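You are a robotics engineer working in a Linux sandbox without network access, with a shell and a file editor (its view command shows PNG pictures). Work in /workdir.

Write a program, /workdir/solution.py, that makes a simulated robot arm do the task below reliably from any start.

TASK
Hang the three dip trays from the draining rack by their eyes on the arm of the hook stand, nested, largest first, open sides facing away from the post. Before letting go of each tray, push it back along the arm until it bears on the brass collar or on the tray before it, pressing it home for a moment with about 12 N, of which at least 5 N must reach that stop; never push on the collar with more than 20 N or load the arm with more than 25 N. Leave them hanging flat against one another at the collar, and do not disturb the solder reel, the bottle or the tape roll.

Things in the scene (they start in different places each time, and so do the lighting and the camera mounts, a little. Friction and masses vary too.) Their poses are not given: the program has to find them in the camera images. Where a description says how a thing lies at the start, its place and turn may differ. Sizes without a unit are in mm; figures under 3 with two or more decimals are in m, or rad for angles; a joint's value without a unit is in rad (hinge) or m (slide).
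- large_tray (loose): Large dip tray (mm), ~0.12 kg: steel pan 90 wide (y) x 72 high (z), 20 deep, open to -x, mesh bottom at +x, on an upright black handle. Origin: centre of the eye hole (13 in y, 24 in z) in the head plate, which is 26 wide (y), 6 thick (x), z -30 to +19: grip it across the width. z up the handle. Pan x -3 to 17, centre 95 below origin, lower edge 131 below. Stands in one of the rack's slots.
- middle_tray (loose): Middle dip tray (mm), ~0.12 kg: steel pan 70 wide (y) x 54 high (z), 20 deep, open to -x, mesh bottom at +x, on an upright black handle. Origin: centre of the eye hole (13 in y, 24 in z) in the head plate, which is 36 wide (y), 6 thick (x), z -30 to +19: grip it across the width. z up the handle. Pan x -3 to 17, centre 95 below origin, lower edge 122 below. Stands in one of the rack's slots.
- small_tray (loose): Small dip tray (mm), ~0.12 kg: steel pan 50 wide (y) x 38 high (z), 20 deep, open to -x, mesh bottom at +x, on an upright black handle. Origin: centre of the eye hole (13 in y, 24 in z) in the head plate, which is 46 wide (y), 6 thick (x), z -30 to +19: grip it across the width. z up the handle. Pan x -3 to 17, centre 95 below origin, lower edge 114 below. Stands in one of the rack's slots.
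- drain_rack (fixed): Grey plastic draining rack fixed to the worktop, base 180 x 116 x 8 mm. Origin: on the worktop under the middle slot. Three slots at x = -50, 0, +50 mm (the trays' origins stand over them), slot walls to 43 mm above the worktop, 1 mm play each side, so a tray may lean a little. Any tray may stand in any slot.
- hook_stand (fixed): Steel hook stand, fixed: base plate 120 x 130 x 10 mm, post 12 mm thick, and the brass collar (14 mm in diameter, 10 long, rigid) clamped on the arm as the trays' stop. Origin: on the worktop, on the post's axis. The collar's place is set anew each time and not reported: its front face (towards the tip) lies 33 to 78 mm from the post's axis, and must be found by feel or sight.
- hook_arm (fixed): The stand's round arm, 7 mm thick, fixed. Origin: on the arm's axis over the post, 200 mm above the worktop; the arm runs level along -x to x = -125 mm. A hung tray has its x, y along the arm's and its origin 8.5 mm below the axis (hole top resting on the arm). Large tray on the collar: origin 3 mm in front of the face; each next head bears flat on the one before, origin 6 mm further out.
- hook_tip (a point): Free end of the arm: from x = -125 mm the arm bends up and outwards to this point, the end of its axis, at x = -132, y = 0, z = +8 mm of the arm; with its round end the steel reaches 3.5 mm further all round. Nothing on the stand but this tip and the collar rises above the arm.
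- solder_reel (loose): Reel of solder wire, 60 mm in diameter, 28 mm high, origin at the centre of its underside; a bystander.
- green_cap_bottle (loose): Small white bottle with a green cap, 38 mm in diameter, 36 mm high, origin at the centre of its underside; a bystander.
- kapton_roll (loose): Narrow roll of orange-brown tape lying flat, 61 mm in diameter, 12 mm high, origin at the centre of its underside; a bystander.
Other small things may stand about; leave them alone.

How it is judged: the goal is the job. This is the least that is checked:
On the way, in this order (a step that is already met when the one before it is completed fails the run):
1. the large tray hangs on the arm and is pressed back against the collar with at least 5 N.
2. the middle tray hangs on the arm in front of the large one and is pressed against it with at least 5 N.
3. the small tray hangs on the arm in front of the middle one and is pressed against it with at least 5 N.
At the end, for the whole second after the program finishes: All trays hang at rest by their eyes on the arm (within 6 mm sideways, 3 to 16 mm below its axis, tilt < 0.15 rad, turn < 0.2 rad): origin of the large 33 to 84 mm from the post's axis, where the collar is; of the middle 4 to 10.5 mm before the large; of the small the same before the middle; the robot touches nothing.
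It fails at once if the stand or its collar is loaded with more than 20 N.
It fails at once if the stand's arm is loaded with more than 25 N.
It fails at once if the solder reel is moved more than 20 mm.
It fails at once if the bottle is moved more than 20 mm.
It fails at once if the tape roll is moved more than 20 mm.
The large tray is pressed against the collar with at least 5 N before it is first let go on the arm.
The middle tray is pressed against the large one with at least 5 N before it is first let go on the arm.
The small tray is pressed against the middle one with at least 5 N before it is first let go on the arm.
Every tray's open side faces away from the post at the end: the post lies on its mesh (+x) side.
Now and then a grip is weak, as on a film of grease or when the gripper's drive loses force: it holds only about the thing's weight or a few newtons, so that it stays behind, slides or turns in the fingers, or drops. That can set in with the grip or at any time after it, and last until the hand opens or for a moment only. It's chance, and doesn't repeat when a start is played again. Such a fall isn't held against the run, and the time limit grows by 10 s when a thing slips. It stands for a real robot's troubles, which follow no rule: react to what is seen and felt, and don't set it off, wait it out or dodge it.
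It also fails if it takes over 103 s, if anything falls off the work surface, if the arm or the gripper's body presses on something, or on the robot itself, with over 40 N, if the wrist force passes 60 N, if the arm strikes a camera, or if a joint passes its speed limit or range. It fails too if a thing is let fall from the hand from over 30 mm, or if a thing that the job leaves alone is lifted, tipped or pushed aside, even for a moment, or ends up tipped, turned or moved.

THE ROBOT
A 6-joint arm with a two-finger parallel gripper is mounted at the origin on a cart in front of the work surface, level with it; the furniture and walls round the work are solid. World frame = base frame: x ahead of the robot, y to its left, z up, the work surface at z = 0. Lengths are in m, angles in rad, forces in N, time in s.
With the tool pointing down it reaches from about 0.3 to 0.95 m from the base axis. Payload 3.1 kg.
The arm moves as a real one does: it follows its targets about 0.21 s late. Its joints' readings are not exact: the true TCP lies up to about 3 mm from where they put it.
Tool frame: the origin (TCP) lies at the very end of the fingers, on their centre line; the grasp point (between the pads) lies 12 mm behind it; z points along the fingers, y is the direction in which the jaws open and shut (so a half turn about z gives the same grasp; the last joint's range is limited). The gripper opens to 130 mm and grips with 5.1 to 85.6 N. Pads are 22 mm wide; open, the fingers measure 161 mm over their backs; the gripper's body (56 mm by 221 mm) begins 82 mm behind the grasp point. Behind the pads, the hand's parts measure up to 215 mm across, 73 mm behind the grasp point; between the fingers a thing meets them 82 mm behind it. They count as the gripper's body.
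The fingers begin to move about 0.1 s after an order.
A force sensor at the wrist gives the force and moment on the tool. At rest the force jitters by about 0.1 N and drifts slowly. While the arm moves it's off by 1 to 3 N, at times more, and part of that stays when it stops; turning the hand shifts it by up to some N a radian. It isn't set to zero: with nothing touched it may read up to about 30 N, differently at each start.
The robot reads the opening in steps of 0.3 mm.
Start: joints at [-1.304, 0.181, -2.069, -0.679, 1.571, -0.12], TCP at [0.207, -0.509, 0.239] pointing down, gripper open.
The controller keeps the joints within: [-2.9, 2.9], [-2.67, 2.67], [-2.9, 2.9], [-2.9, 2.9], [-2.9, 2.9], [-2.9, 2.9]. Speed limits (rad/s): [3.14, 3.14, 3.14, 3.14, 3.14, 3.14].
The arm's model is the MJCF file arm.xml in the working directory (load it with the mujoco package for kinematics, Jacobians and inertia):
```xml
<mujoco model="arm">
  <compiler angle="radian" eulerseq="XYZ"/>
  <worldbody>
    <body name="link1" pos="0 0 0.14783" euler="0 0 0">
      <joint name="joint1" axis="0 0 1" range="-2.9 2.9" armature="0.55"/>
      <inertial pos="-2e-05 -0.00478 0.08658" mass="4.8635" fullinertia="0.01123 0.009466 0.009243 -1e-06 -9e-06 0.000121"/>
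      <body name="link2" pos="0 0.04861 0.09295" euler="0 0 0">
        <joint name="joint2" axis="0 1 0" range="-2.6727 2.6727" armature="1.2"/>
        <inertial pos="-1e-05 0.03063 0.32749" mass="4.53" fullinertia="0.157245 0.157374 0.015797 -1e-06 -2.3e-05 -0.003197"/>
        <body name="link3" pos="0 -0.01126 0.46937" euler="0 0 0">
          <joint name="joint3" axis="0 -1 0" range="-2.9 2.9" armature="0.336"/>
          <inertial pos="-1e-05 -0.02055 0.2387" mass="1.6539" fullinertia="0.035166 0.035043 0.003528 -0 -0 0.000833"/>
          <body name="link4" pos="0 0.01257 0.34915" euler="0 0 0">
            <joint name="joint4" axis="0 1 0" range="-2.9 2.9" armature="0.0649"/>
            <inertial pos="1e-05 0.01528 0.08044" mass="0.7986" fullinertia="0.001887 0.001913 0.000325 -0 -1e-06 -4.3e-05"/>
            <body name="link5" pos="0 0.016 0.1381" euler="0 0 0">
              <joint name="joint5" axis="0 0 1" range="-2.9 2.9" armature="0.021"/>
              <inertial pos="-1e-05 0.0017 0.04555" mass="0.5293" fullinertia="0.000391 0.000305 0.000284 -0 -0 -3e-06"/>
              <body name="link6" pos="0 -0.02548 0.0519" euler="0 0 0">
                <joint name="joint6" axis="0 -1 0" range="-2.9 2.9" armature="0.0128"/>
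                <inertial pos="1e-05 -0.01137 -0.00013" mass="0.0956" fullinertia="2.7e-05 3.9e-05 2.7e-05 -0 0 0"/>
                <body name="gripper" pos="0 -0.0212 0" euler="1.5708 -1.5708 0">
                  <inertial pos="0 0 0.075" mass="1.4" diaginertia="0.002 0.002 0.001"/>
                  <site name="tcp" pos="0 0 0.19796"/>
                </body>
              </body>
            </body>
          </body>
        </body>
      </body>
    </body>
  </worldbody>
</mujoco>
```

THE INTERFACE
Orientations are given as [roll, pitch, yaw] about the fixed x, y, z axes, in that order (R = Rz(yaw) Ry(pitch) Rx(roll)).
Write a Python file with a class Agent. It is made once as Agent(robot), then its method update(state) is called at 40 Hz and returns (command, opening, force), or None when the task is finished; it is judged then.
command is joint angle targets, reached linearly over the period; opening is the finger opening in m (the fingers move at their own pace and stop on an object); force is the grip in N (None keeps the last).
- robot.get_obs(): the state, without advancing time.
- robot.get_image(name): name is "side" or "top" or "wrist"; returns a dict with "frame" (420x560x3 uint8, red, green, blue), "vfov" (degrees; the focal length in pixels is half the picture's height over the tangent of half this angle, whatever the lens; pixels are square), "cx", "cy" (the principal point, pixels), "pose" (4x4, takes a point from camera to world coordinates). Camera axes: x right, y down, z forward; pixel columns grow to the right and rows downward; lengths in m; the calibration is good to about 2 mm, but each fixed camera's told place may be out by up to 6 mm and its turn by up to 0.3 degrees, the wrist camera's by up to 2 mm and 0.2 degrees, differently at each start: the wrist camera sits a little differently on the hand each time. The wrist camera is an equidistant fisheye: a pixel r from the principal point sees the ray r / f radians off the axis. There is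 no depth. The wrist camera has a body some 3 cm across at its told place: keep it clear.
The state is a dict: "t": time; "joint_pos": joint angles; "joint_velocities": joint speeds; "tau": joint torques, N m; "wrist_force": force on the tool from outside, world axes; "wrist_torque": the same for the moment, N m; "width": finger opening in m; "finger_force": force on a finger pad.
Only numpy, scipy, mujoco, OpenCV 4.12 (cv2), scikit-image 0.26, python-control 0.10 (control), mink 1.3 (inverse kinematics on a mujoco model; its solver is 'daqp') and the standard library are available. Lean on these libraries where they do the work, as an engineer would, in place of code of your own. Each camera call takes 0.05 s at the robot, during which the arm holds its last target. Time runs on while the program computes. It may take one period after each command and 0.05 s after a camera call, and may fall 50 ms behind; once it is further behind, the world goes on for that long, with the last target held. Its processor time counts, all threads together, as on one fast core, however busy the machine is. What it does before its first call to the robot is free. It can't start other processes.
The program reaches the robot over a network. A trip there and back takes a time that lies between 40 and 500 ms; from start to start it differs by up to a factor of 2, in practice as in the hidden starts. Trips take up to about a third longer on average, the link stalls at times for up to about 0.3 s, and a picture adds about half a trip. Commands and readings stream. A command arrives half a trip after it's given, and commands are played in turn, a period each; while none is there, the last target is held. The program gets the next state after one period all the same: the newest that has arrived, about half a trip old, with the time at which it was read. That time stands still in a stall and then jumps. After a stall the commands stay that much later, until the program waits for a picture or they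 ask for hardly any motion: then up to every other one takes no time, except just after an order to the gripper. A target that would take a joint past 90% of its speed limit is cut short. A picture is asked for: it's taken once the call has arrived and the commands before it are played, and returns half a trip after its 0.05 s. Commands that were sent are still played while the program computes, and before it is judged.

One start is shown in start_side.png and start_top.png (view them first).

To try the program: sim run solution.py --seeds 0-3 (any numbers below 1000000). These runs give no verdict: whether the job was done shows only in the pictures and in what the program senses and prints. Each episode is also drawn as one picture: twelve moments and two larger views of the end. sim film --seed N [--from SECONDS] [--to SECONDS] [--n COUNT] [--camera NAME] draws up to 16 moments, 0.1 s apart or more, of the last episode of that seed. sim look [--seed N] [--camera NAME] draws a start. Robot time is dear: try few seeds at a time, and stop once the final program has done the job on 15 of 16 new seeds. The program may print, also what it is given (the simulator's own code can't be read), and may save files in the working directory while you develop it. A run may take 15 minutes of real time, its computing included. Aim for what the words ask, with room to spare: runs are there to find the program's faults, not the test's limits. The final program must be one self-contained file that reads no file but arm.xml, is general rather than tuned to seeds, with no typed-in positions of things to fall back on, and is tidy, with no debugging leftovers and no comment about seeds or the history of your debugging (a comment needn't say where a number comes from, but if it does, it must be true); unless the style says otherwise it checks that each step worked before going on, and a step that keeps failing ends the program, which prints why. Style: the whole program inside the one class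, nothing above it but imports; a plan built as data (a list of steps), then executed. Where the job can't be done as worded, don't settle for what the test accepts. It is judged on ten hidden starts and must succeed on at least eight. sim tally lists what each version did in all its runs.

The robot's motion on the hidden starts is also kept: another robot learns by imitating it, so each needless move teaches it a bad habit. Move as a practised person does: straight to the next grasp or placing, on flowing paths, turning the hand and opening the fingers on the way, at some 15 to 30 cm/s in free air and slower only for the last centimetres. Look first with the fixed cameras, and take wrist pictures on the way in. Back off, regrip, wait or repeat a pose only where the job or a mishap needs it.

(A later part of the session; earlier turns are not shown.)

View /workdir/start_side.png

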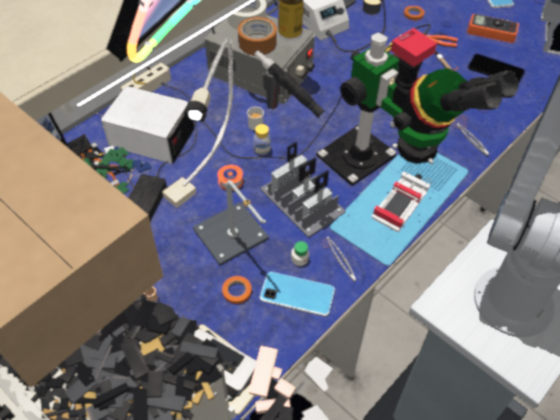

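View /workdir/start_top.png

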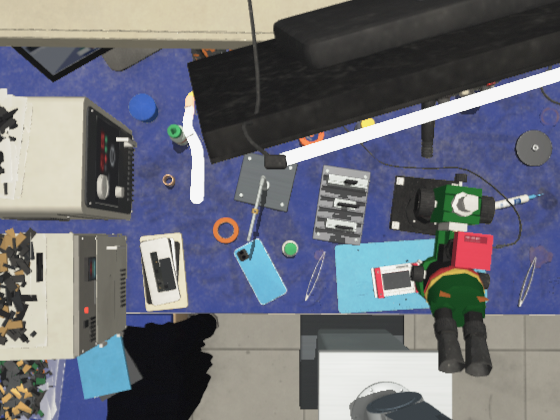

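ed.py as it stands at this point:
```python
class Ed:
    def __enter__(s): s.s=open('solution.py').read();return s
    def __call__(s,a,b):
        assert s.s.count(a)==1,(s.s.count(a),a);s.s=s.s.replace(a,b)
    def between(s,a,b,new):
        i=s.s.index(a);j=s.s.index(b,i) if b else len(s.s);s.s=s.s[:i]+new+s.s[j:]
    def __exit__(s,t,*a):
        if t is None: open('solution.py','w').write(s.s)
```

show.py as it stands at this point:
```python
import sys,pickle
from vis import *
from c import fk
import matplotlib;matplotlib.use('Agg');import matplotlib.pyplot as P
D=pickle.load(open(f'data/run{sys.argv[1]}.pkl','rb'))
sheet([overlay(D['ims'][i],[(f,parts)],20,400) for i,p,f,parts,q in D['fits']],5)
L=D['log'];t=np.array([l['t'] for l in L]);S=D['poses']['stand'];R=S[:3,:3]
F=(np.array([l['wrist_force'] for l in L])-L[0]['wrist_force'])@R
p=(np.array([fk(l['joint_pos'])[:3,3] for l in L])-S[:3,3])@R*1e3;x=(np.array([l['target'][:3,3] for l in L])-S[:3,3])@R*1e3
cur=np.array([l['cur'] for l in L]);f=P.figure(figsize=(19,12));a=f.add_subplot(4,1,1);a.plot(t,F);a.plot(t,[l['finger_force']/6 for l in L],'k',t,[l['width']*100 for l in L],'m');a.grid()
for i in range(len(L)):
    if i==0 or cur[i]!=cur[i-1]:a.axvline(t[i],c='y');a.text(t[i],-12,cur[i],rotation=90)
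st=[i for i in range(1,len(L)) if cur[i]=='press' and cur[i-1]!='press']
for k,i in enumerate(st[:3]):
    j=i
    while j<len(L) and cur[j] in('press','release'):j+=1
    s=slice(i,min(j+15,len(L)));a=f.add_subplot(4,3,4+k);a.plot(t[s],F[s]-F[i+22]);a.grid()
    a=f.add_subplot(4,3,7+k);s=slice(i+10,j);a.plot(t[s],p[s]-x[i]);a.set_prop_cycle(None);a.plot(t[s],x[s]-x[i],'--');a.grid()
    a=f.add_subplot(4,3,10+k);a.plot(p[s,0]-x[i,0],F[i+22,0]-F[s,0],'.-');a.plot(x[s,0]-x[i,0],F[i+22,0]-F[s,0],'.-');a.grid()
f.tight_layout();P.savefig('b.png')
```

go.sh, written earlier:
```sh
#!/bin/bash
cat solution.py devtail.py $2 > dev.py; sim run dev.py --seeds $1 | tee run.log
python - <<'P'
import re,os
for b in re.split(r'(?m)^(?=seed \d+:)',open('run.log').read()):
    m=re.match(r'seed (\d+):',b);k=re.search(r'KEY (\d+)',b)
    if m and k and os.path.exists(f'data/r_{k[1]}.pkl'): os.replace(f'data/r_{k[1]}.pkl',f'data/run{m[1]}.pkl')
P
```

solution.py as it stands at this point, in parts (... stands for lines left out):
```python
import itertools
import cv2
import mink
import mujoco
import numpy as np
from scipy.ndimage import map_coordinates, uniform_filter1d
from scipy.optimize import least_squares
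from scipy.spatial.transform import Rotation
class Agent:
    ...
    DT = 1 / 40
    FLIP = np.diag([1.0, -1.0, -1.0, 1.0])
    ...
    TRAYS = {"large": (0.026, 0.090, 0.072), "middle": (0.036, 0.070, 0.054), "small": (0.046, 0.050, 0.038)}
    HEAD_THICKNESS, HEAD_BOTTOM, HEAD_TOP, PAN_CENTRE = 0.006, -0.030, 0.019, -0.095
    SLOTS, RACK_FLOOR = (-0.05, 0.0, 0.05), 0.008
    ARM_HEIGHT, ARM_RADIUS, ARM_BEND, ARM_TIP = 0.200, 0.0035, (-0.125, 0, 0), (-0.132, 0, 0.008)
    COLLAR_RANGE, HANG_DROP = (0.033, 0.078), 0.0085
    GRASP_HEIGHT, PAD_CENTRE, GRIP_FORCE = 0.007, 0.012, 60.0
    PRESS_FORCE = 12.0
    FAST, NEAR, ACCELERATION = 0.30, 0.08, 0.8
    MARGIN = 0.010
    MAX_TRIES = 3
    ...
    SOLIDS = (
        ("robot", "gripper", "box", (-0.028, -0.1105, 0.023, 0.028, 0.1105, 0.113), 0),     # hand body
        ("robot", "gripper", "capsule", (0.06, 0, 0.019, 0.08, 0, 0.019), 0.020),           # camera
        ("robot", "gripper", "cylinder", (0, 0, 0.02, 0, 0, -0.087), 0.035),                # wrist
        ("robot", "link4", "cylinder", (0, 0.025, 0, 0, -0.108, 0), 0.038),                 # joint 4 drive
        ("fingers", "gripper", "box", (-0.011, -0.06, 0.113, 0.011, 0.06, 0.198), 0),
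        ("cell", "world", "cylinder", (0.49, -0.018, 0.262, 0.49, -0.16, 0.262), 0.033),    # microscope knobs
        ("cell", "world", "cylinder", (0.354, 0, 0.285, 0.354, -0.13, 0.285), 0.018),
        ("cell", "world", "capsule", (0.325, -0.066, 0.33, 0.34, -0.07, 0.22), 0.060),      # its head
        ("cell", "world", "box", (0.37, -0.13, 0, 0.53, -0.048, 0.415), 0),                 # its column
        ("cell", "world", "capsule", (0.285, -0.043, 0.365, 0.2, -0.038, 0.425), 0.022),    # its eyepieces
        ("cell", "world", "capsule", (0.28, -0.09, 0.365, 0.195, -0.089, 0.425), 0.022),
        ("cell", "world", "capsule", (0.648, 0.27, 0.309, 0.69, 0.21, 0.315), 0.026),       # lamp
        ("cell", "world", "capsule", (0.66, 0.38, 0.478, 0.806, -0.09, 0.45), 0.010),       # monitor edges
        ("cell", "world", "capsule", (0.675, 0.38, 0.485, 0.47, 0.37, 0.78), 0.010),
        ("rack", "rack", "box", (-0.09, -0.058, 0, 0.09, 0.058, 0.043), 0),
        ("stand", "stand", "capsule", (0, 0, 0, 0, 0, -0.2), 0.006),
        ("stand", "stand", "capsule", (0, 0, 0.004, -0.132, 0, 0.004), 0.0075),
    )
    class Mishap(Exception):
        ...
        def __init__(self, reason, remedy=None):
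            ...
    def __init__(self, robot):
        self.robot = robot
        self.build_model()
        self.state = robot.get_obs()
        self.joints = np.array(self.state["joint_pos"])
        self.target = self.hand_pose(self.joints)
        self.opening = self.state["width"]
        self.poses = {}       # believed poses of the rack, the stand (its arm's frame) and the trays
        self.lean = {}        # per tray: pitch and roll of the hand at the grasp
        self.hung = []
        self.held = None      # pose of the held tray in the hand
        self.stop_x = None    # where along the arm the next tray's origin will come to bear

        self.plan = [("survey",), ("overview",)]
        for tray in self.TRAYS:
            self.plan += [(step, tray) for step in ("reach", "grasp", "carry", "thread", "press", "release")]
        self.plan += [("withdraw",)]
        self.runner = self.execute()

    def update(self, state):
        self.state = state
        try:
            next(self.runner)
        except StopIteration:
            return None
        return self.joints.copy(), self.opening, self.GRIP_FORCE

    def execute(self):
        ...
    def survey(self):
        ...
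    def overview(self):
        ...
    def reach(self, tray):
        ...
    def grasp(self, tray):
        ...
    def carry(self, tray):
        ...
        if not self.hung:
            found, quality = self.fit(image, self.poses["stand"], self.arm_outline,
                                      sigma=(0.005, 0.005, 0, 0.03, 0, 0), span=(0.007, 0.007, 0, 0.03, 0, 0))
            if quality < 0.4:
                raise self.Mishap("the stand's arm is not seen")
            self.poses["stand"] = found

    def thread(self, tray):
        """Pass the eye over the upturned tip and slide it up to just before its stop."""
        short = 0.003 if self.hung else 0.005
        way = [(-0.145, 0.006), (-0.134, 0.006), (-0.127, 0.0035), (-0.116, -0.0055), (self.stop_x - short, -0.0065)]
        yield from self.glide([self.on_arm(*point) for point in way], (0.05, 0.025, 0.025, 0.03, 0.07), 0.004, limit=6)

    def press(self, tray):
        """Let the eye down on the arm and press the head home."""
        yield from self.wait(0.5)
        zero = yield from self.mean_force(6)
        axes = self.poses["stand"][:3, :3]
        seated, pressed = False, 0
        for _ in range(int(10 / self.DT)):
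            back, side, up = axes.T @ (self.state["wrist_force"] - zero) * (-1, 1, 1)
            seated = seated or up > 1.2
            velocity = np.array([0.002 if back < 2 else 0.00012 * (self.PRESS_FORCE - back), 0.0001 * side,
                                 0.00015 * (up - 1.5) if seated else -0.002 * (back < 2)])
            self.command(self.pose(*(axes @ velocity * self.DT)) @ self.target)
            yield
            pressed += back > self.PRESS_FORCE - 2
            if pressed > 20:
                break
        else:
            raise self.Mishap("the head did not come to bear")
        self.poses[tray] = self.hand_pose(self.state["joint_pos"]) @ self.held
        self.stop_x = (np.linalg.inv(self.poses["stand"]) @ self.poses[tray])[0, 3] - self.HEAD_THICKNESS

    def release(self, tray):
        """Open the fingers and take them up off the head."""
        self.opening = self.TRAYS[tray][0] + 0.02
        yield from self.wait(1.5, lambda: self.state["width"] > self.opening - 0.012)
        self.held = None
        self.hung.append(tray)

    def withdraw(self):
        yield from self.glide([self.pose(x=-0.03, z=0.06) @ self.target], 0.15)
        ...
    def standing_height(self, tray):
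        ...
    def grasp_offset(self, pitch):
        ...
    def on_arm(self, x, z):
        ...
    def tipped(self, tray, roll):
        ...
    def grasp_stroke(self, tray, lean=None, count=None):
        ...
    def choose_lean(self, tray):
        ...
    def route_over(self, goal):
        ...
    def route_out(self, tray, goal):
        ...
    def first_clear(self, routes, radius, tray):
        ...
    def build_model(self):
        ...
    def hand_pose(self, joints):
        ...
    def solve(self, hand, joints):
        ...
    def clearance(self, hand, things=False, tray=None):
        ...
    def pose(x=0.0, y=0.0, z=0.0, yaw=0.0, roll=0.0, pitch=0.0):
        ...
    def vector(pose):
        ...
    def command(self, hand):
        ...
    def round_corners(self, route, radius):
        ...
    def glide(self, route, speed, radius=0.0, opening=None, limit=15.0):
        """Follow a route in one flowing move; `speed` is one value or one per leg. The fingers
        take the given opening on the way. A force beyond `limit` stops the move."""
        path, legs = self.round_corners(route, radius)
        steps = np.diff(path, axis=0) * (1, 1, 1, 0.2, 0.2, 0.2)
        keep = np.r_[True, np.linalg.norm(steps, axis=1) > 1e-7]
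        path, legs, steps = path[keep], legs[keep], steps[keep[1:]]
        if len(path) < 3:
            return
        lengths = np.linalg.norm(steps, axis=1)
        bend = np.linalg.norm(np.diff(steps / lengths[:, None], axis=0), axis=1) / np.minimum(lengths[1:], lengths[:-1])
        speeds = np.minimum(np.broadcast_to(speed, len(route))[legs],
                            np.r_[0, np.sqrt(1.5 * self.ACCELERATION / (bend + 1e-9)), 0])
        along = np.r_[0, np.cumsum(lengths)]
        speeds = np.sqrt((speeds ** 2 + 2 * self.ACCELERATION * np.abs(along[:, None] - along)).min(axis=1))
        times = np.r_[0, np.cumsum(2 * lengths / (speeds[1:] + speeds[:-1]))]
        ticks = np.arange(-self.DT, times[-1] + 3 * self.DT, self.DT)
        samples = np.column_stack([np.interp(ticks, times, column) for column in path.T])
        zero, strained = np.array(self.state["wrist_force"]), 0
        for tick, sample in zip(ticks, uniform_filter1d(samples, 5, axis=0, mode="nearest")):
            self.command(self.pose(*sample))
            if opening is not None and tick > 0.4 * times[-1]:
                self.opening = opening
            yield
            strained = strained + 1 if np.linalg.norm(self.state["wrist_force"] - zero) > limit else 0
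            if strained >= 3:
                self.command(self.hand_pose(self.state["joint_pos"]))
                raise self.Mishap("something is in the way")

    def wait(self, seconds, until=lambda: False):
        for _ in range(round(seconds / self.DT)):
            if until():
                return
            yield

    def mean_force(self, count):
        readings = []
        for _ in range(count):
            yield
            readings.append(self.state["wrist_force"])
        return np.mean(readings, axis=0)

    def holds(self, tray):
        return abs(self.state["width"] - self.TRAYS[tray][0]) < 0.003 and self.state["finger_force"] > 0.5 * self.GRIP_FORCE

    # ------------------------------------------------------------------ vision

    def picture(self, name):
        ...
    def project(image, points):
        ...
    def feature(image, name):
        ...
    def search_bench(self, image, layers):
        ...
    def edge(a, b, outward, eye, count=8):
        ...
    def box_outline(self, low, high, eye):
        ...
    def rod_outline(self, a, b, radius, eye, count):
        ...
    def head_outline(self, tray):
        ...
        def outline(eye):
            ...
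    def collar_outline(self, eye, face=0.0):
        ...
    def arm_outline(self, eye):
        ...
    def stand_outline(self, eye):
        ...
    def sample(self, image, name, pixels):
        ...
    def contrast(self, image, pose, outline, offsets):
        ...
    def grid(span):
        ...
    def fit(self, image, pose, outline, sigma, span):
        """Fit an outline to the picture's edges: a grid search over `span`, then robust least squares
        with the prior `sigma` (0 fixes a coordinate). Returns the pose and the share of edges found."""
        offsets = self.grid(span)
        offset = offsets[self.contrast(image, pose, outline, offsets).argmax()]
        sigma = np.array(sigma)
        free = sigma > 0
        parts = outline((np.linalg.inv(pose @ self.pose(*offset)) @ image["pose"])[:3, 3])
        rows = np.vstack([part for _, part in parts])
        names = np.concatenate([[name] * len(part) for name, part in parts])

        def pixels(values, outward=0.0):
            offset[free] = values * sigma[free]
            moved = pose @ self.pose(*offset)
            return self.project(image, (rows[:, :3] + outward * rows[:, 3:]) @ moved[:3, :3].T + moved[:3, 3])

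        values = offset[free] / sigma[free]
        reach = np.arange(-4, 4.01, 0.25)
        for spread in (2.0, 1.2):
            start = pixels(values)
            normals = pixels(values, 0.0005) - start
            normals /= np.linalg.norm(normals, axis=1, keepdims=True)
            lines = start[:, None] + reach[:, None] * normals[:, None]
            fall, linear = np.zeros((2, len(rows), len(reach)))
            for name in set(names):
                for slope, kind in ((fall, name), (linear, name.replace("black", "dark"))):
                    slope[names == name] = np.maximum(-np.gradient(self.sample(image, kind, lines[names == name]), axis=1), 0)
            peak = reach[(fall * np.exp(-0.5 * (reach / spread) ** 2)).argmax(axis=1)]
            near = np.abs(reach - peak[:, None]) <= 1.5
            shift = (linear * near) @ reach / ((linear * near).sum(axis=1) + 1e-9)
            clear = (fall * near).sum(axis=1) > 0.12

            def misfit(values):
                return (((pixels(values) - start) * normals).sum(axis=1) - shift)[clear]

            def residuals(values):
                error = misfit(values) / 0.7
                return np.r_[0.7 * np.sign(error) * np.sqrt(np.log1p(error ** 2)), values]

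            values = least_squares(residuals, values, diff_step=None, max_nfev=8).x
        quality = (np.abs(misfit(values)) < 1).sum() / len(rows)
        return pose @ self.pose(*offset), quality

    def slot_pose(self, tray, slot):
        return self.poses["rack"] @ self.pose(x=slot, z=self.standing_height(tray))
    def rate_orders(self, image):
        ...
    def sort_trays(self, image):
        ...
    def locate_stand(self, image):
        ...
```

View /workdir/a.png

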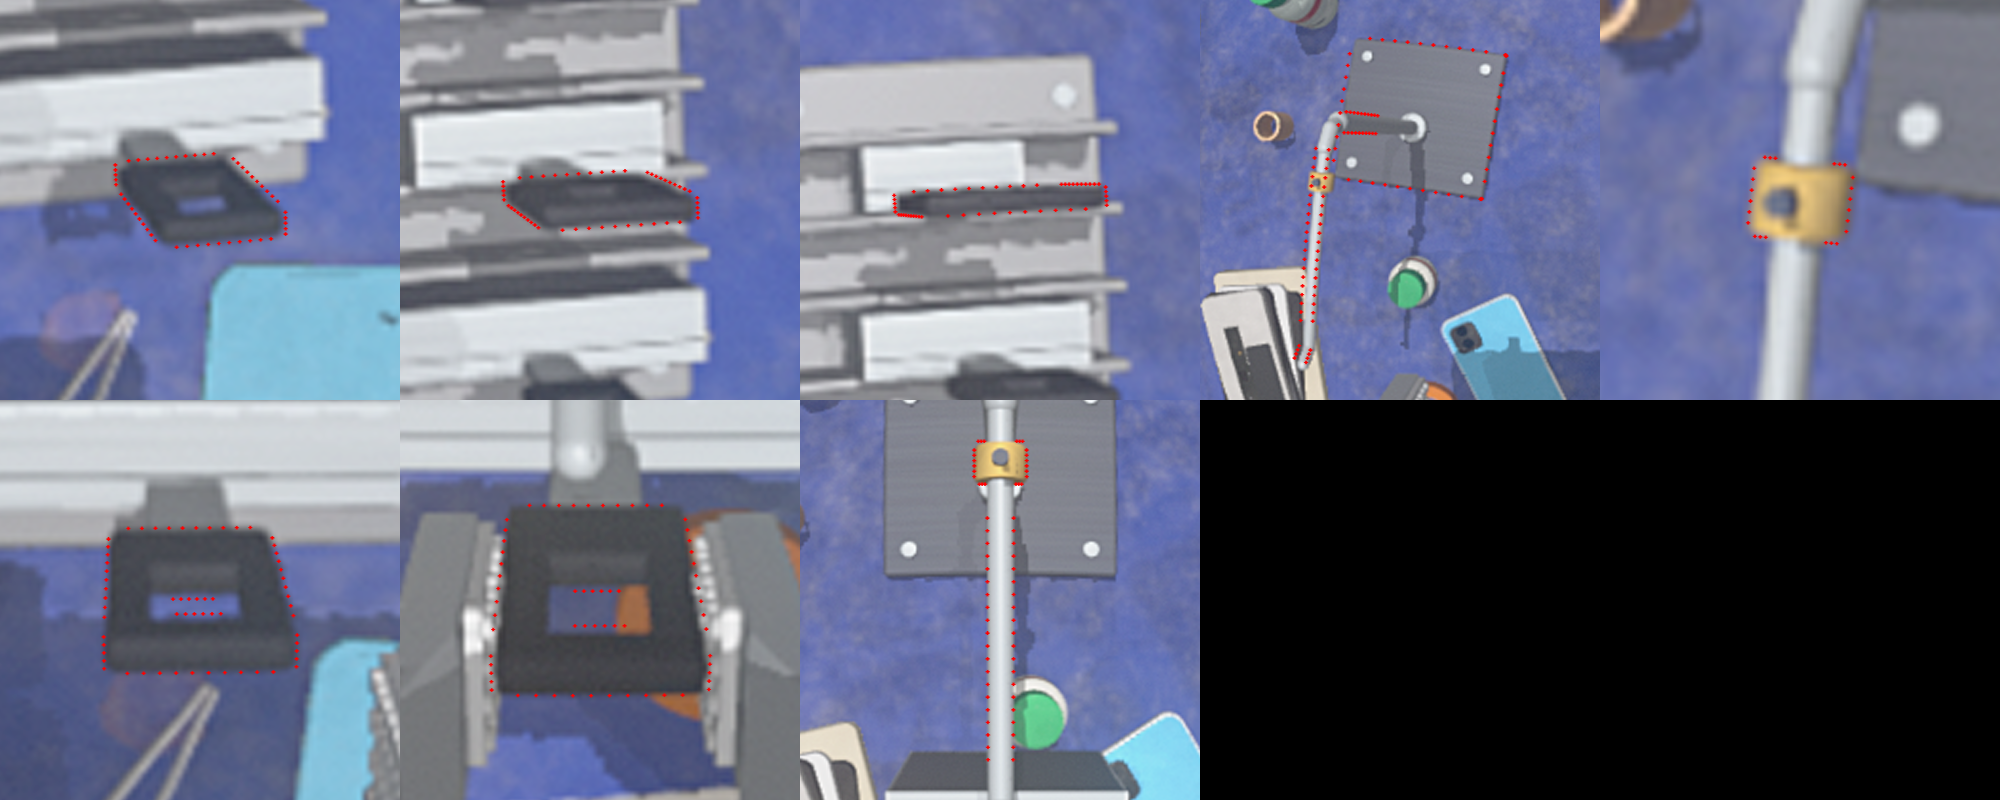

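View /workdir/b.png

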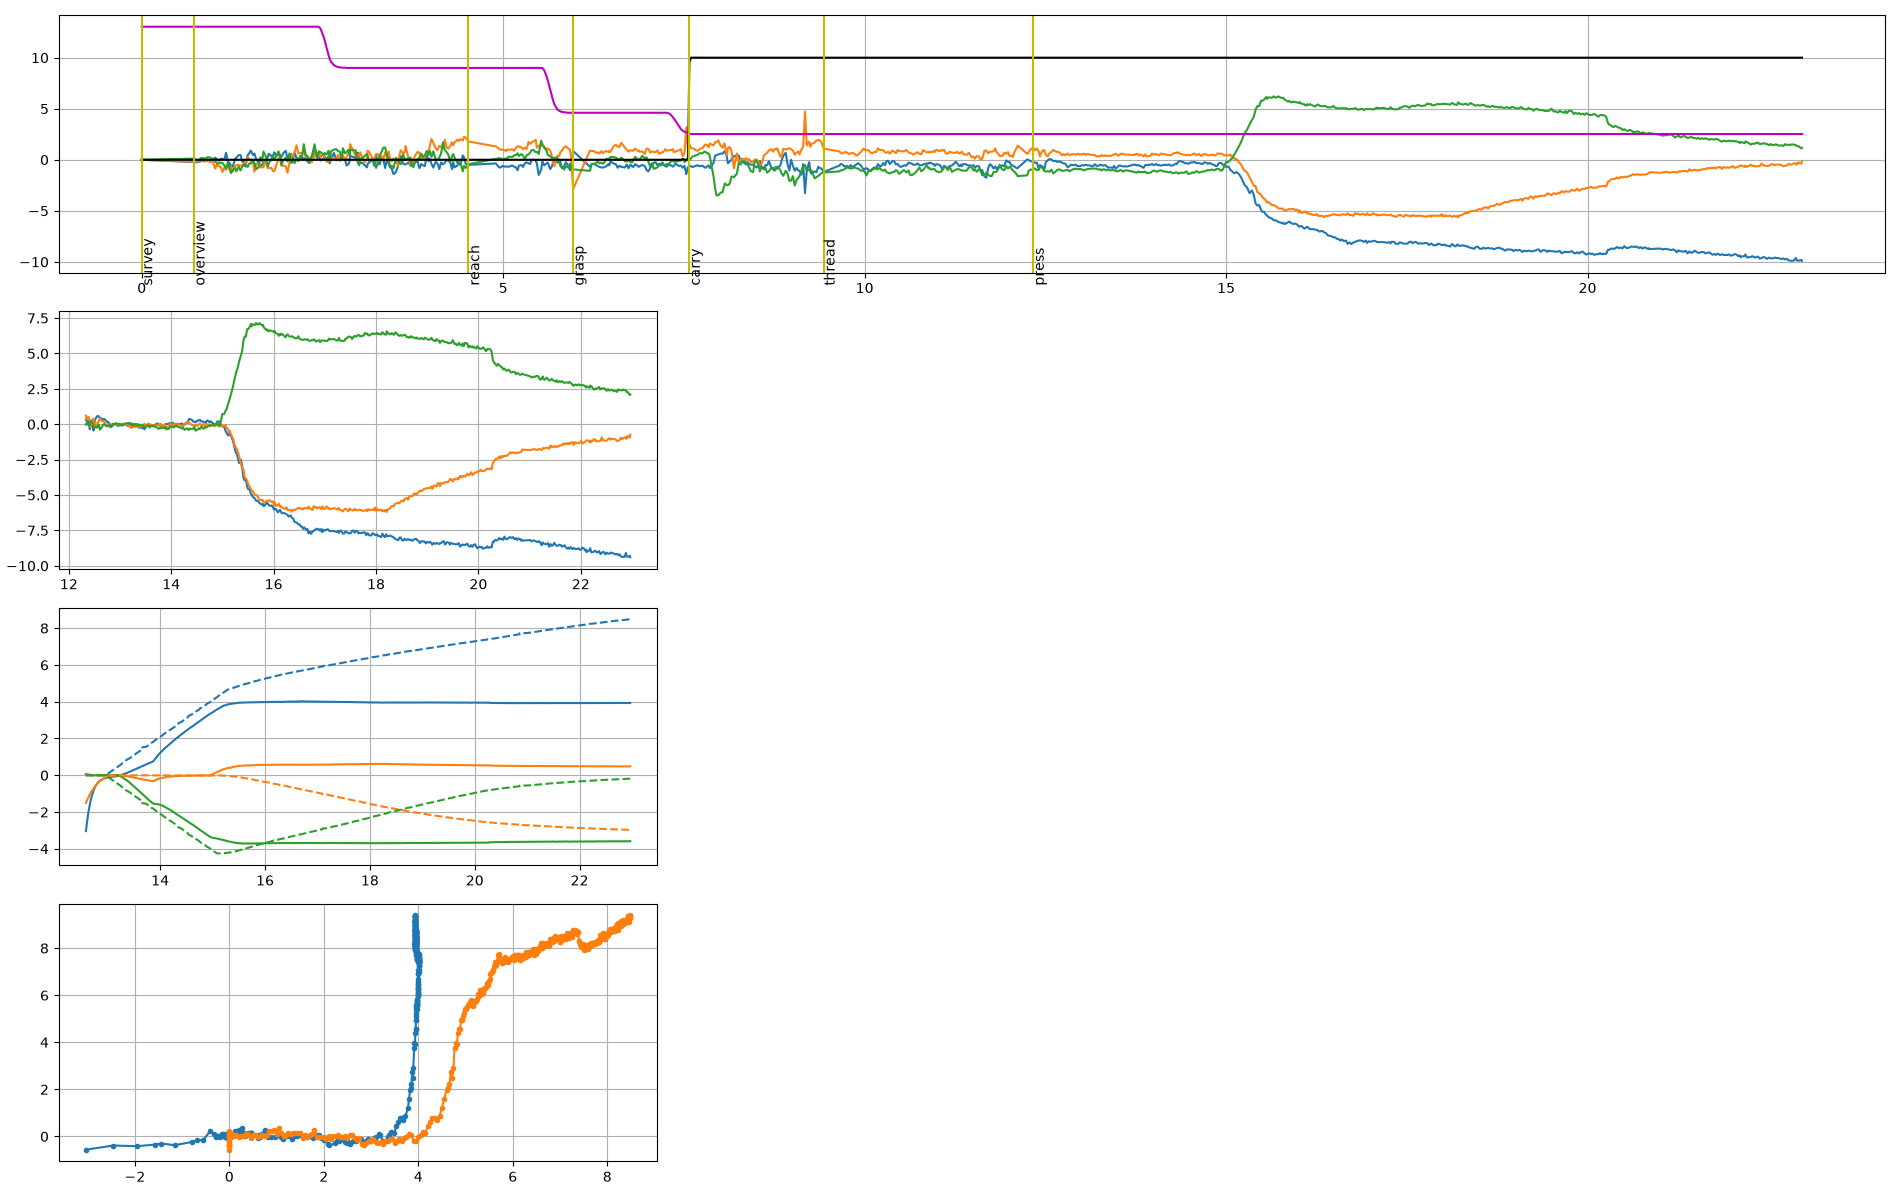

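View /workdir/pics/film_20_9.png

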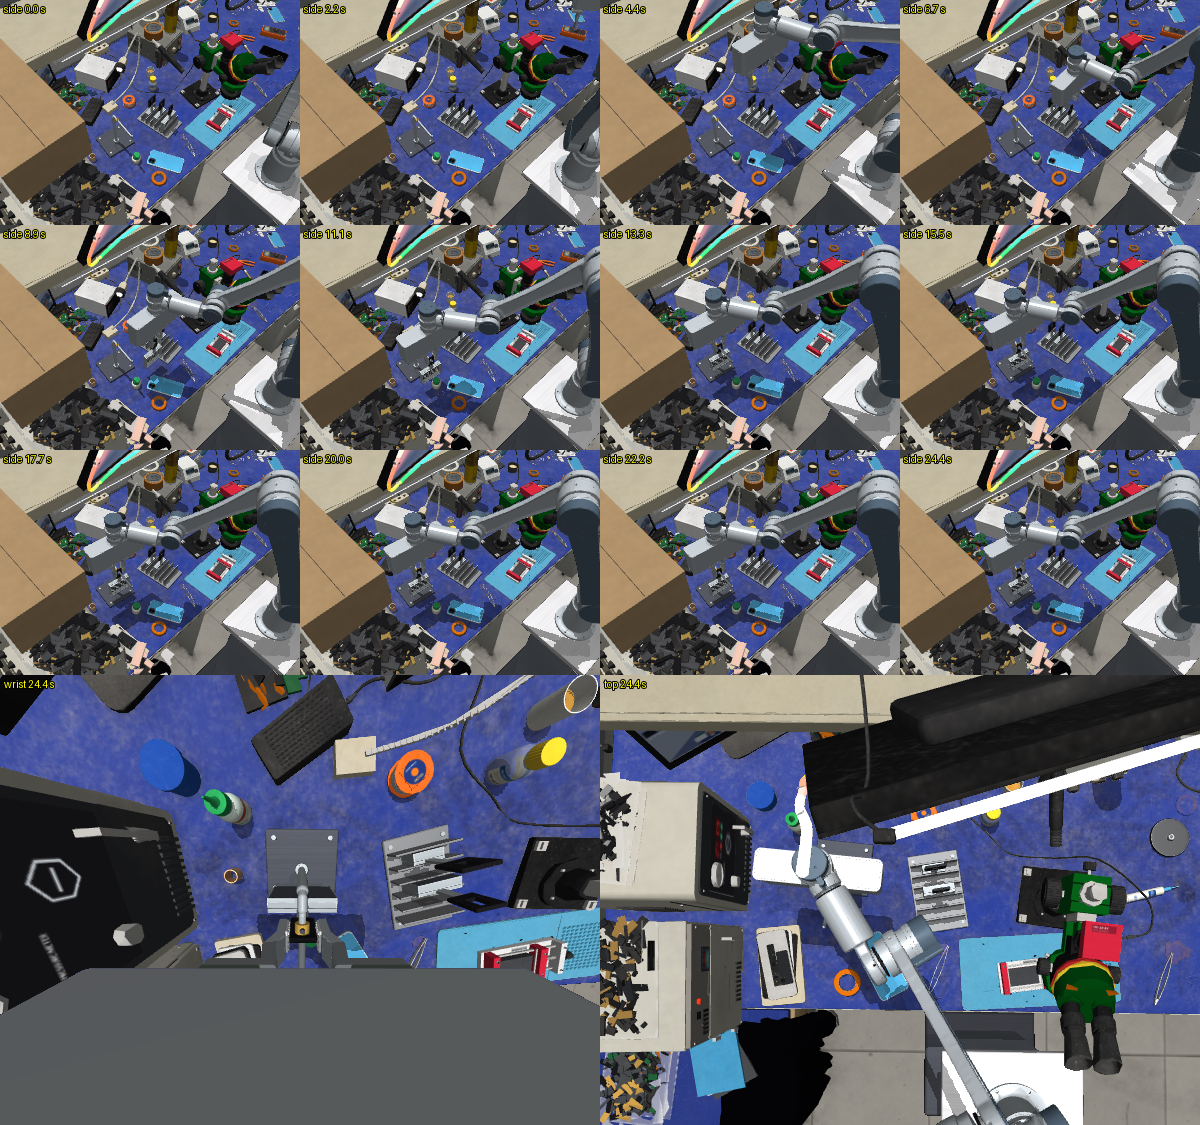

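```bash
cd /workdir; python - <<'E'
from ed import Ed
with Ed() as rep:
    rep('''        with the prior `sigma` (0 fixes a coordinate). Returns the pose and the share of edges found."""''','''        with the prior `sigma` (0 fixes a coordinate). Blur shifts all edges alike; that shift is fitted
        too. Returns the pose and the share of edges found."""''')
    rep('offset[free] = values * sigma[free]','offset[free] = values[1:] * sigma[free]')
    rep('values = offset[free] / sigma[free]','values = np.r_[0, offset[free] / sigma[free]]')
    rep('.sum(axis=1) - shift)[clear]','.sum(axis=1) + values[0] - shift)[clear]')
    rep('values = least_squares(residuals, values, diff_step=None, max_nfev=8).x','values = least_squares(residuals, values, max_nfev=8).x')
    rep.between('    def thread(','    def release(','''    def thread(self, tray):
        """Pass the eye over the upturned tip and slide it up to just before its stop."""
        short = 0.003 if self.hung else 0.0045
        way = [(-0.145, 0.006), (-0.134, 0.006), (-0.127, 0.0035), (-0.116, -0.0055), (self.stop_x - short, -0.007)]
        self.forces.clear()
        yield from self.glide([self.on_arm(*point) for point in way], (0.06, 0.03, 0.03, 0.04, 0.08), 0.004, limit=6)
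        self.free_force = np.median(self.forces[4:24], axis=0)

    def press(self, tray):
        """Let the eye down on the arm and press the head home."""
        axes = self.poses["stand"][:3, :3]
        seated, pressed = False, 0
        for _ in range(int(10 / self.DT)):
            back, side, up = axes.T @ (np.mean(self.forces[-3:], axis=0) - self.free_force) * (-1, 1, 1)
            if not seated and up > 2:
                seated = True
                self.command(self.pose(z=self.hand_pose(self.state["joint_pos"])[2, 3] - self.target[2, 3]) @ self.target)
            velocity = np.clip([0.0006 * (self.PRESS_FORCE - back), 0.0004 * (side - np.clip(side, -1, 1)),
                                0.0004 * (up - 1.5) if seated or back > 3 else -1], -0.003, 0.003)
            if self.stale < 3:
                self.command(self.pose(*(axes @ velocity * self.DT)) @ self.target)
            yield
            pressed += back > self.PRESS_FORCE - 1.5 and not self.stale
            if pressed > 16:
                break
        else:
            raise self.Mishap("the head did not come to bear")
        self.poses[tray] = self.hand_pose(self.state["joint_pos"]) @ self.held
        self.stop_x = (np.linalg.inv(self.poses["stand"]) @ self.poses[tray])[0, 3] - self.HEAD_THICKNESS

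''')
    rep('''        self.opening = self.TRAYS[tray][0] + 0.02
''','''        self.command(self.hand_pose(self.state["joint_pos"]))
        yield from self.wait(0.15)
        self.opening = self.TRAYS[tray][0] + 0.02
''')
    rep('''        self.state = state
''','''        self.stale = self.stale + 1 if state["t"] == self.state["t"] else 0
        self.state = state
        self.forces.append(state["wrist_force"])
''')
    rep('''        self.hung = []
''','''        self.hung = []
        self.forces = []
        self.stale = 0        # periods since a new reading arrived
''')
    rep.between('    def mean_force(','    def holds(','')
E
cat > off3.py <<'E'
import pickle,numpy as np,sys
from solution import Agent
np.set_printoptions(precision=4,suppress=True,linewidth=160)
D=pickle.load(open('data/run9.pkl','rb'))
class R:
    def get_obs(s):return D['log'][0]
a=Agent(R())
i,p,f,parts,q=D['fits'][5];f1,q=a.fit(D['ims'][i],p,a.head_outline('large'),(0.005, 0.005, 0, 0.02, 0, 0.04),(0.006, 0.006, 0, 0, 0, 0.05));print(a.vector(np.linalg.inv(f)@f1),q)
d=np.linalg.inv(f)@f1
i,p,f,parts,q=D['fits'][6];p=p@d;f,q=a.fit(D['ims'][i],p,a.head_outline('large'),(0.0006, 0.003, 0.003, 0, 0, 0.05),(0, 0.004, 0.012, 0, 0, 0.15));print(a.vector(np.linalg.inv(p)@f),q)
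E
python off3.py; ./go.sh 9 && python show.py 9
```

View /workdir/b.png

View /workdir/a.png

```text
[-0.      0.     -0.      0.0021 -0.     -0.0111] 1.0
[-0.     -0.0013  0.0001 -0.      0.     -0.0043] 1.0
seed 9: ran (39.66 s, 0.38 s of it while the program computed)
  peaks (forces smoothed over 0.04 s; joint_speed as a share of its limit): {'wrist_N': 14.31, 'joint_speed': 0.28}
  printed:
    0.0 survey 
    KEY 1661178643
         cpu 0.26 survey
    0.7 overview 
         fit q=1.00 d(mm) [3.4 4.9 0. ] [-0.  0.  0.] 12ms
         fit q=0.98 d(mm) [3.6 0.2 0. ] [-0.  0.  0.] 8ms
         fit q=1.00 d(mm) [3.6 4.3 0. ] [-0.  0.  0.] 8ms
         fit q=0.69 d(mm) [ 13.  -15.3  -2.4] [-0.054  0.     0.   ] 55ms
         fit q=1.00 d(mm) [18.   0.2  0. ] [-0.  0.  0.] 8ms
    4.5 reach large 
         cpu 0.23 reach
         fit q=1.00 d(mm) [ 0.6 -0.6  0. ] [0.001 0.    0.003] 16ms
    6.0 grasp large [0. 0.]
    7.6 carry large 
         fit q=1.00 d(mm) [-0.  -1.3 -0. ] [ 0.     0.    -0.004] 31ms
         fit q=0.94 d(mm) [-1.2 -2.7  0. ] [0.003 0.    0.   ] 20ms
    9.4 thread large 
    11.9 press large -0.0405
    14.8 release large 
    15.2 reach middle 
         fit q=0.94 d(mm) [ 0.3 -0.1  0. ] [0.002 0.    0.   ] 16ms
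    16.7 grasp middle [0. 0.]
    18.3 carry middle 
         fit q=0.95 d(mm) [ 0.1 -1.3  0. ] [ 0.     0.    -0.004] 22ms
    20.4 thread middle 
    22.8 press middle -0.0468
    25.4 release middle 
    25.8 reach small 
         fit q=0.90 d(mm) [0.5 0.4 0. ] [-0.     0.    -0.001] 20ms
    27.4 grasp small [0. 0.]
    29.1 carry small 
         fit q=1.00 d(mm) [ 0.  -1.4  0.6] [-0.     0.     0.001] 23ms
    31.6 thread small 
    34.0 press small -0.0528
    36.6 release small 
    37.0 withdraw 
    All three trays are hung.
seed 9 drawn, picture: /workdir/pics/film_21_9.png
1 run
```

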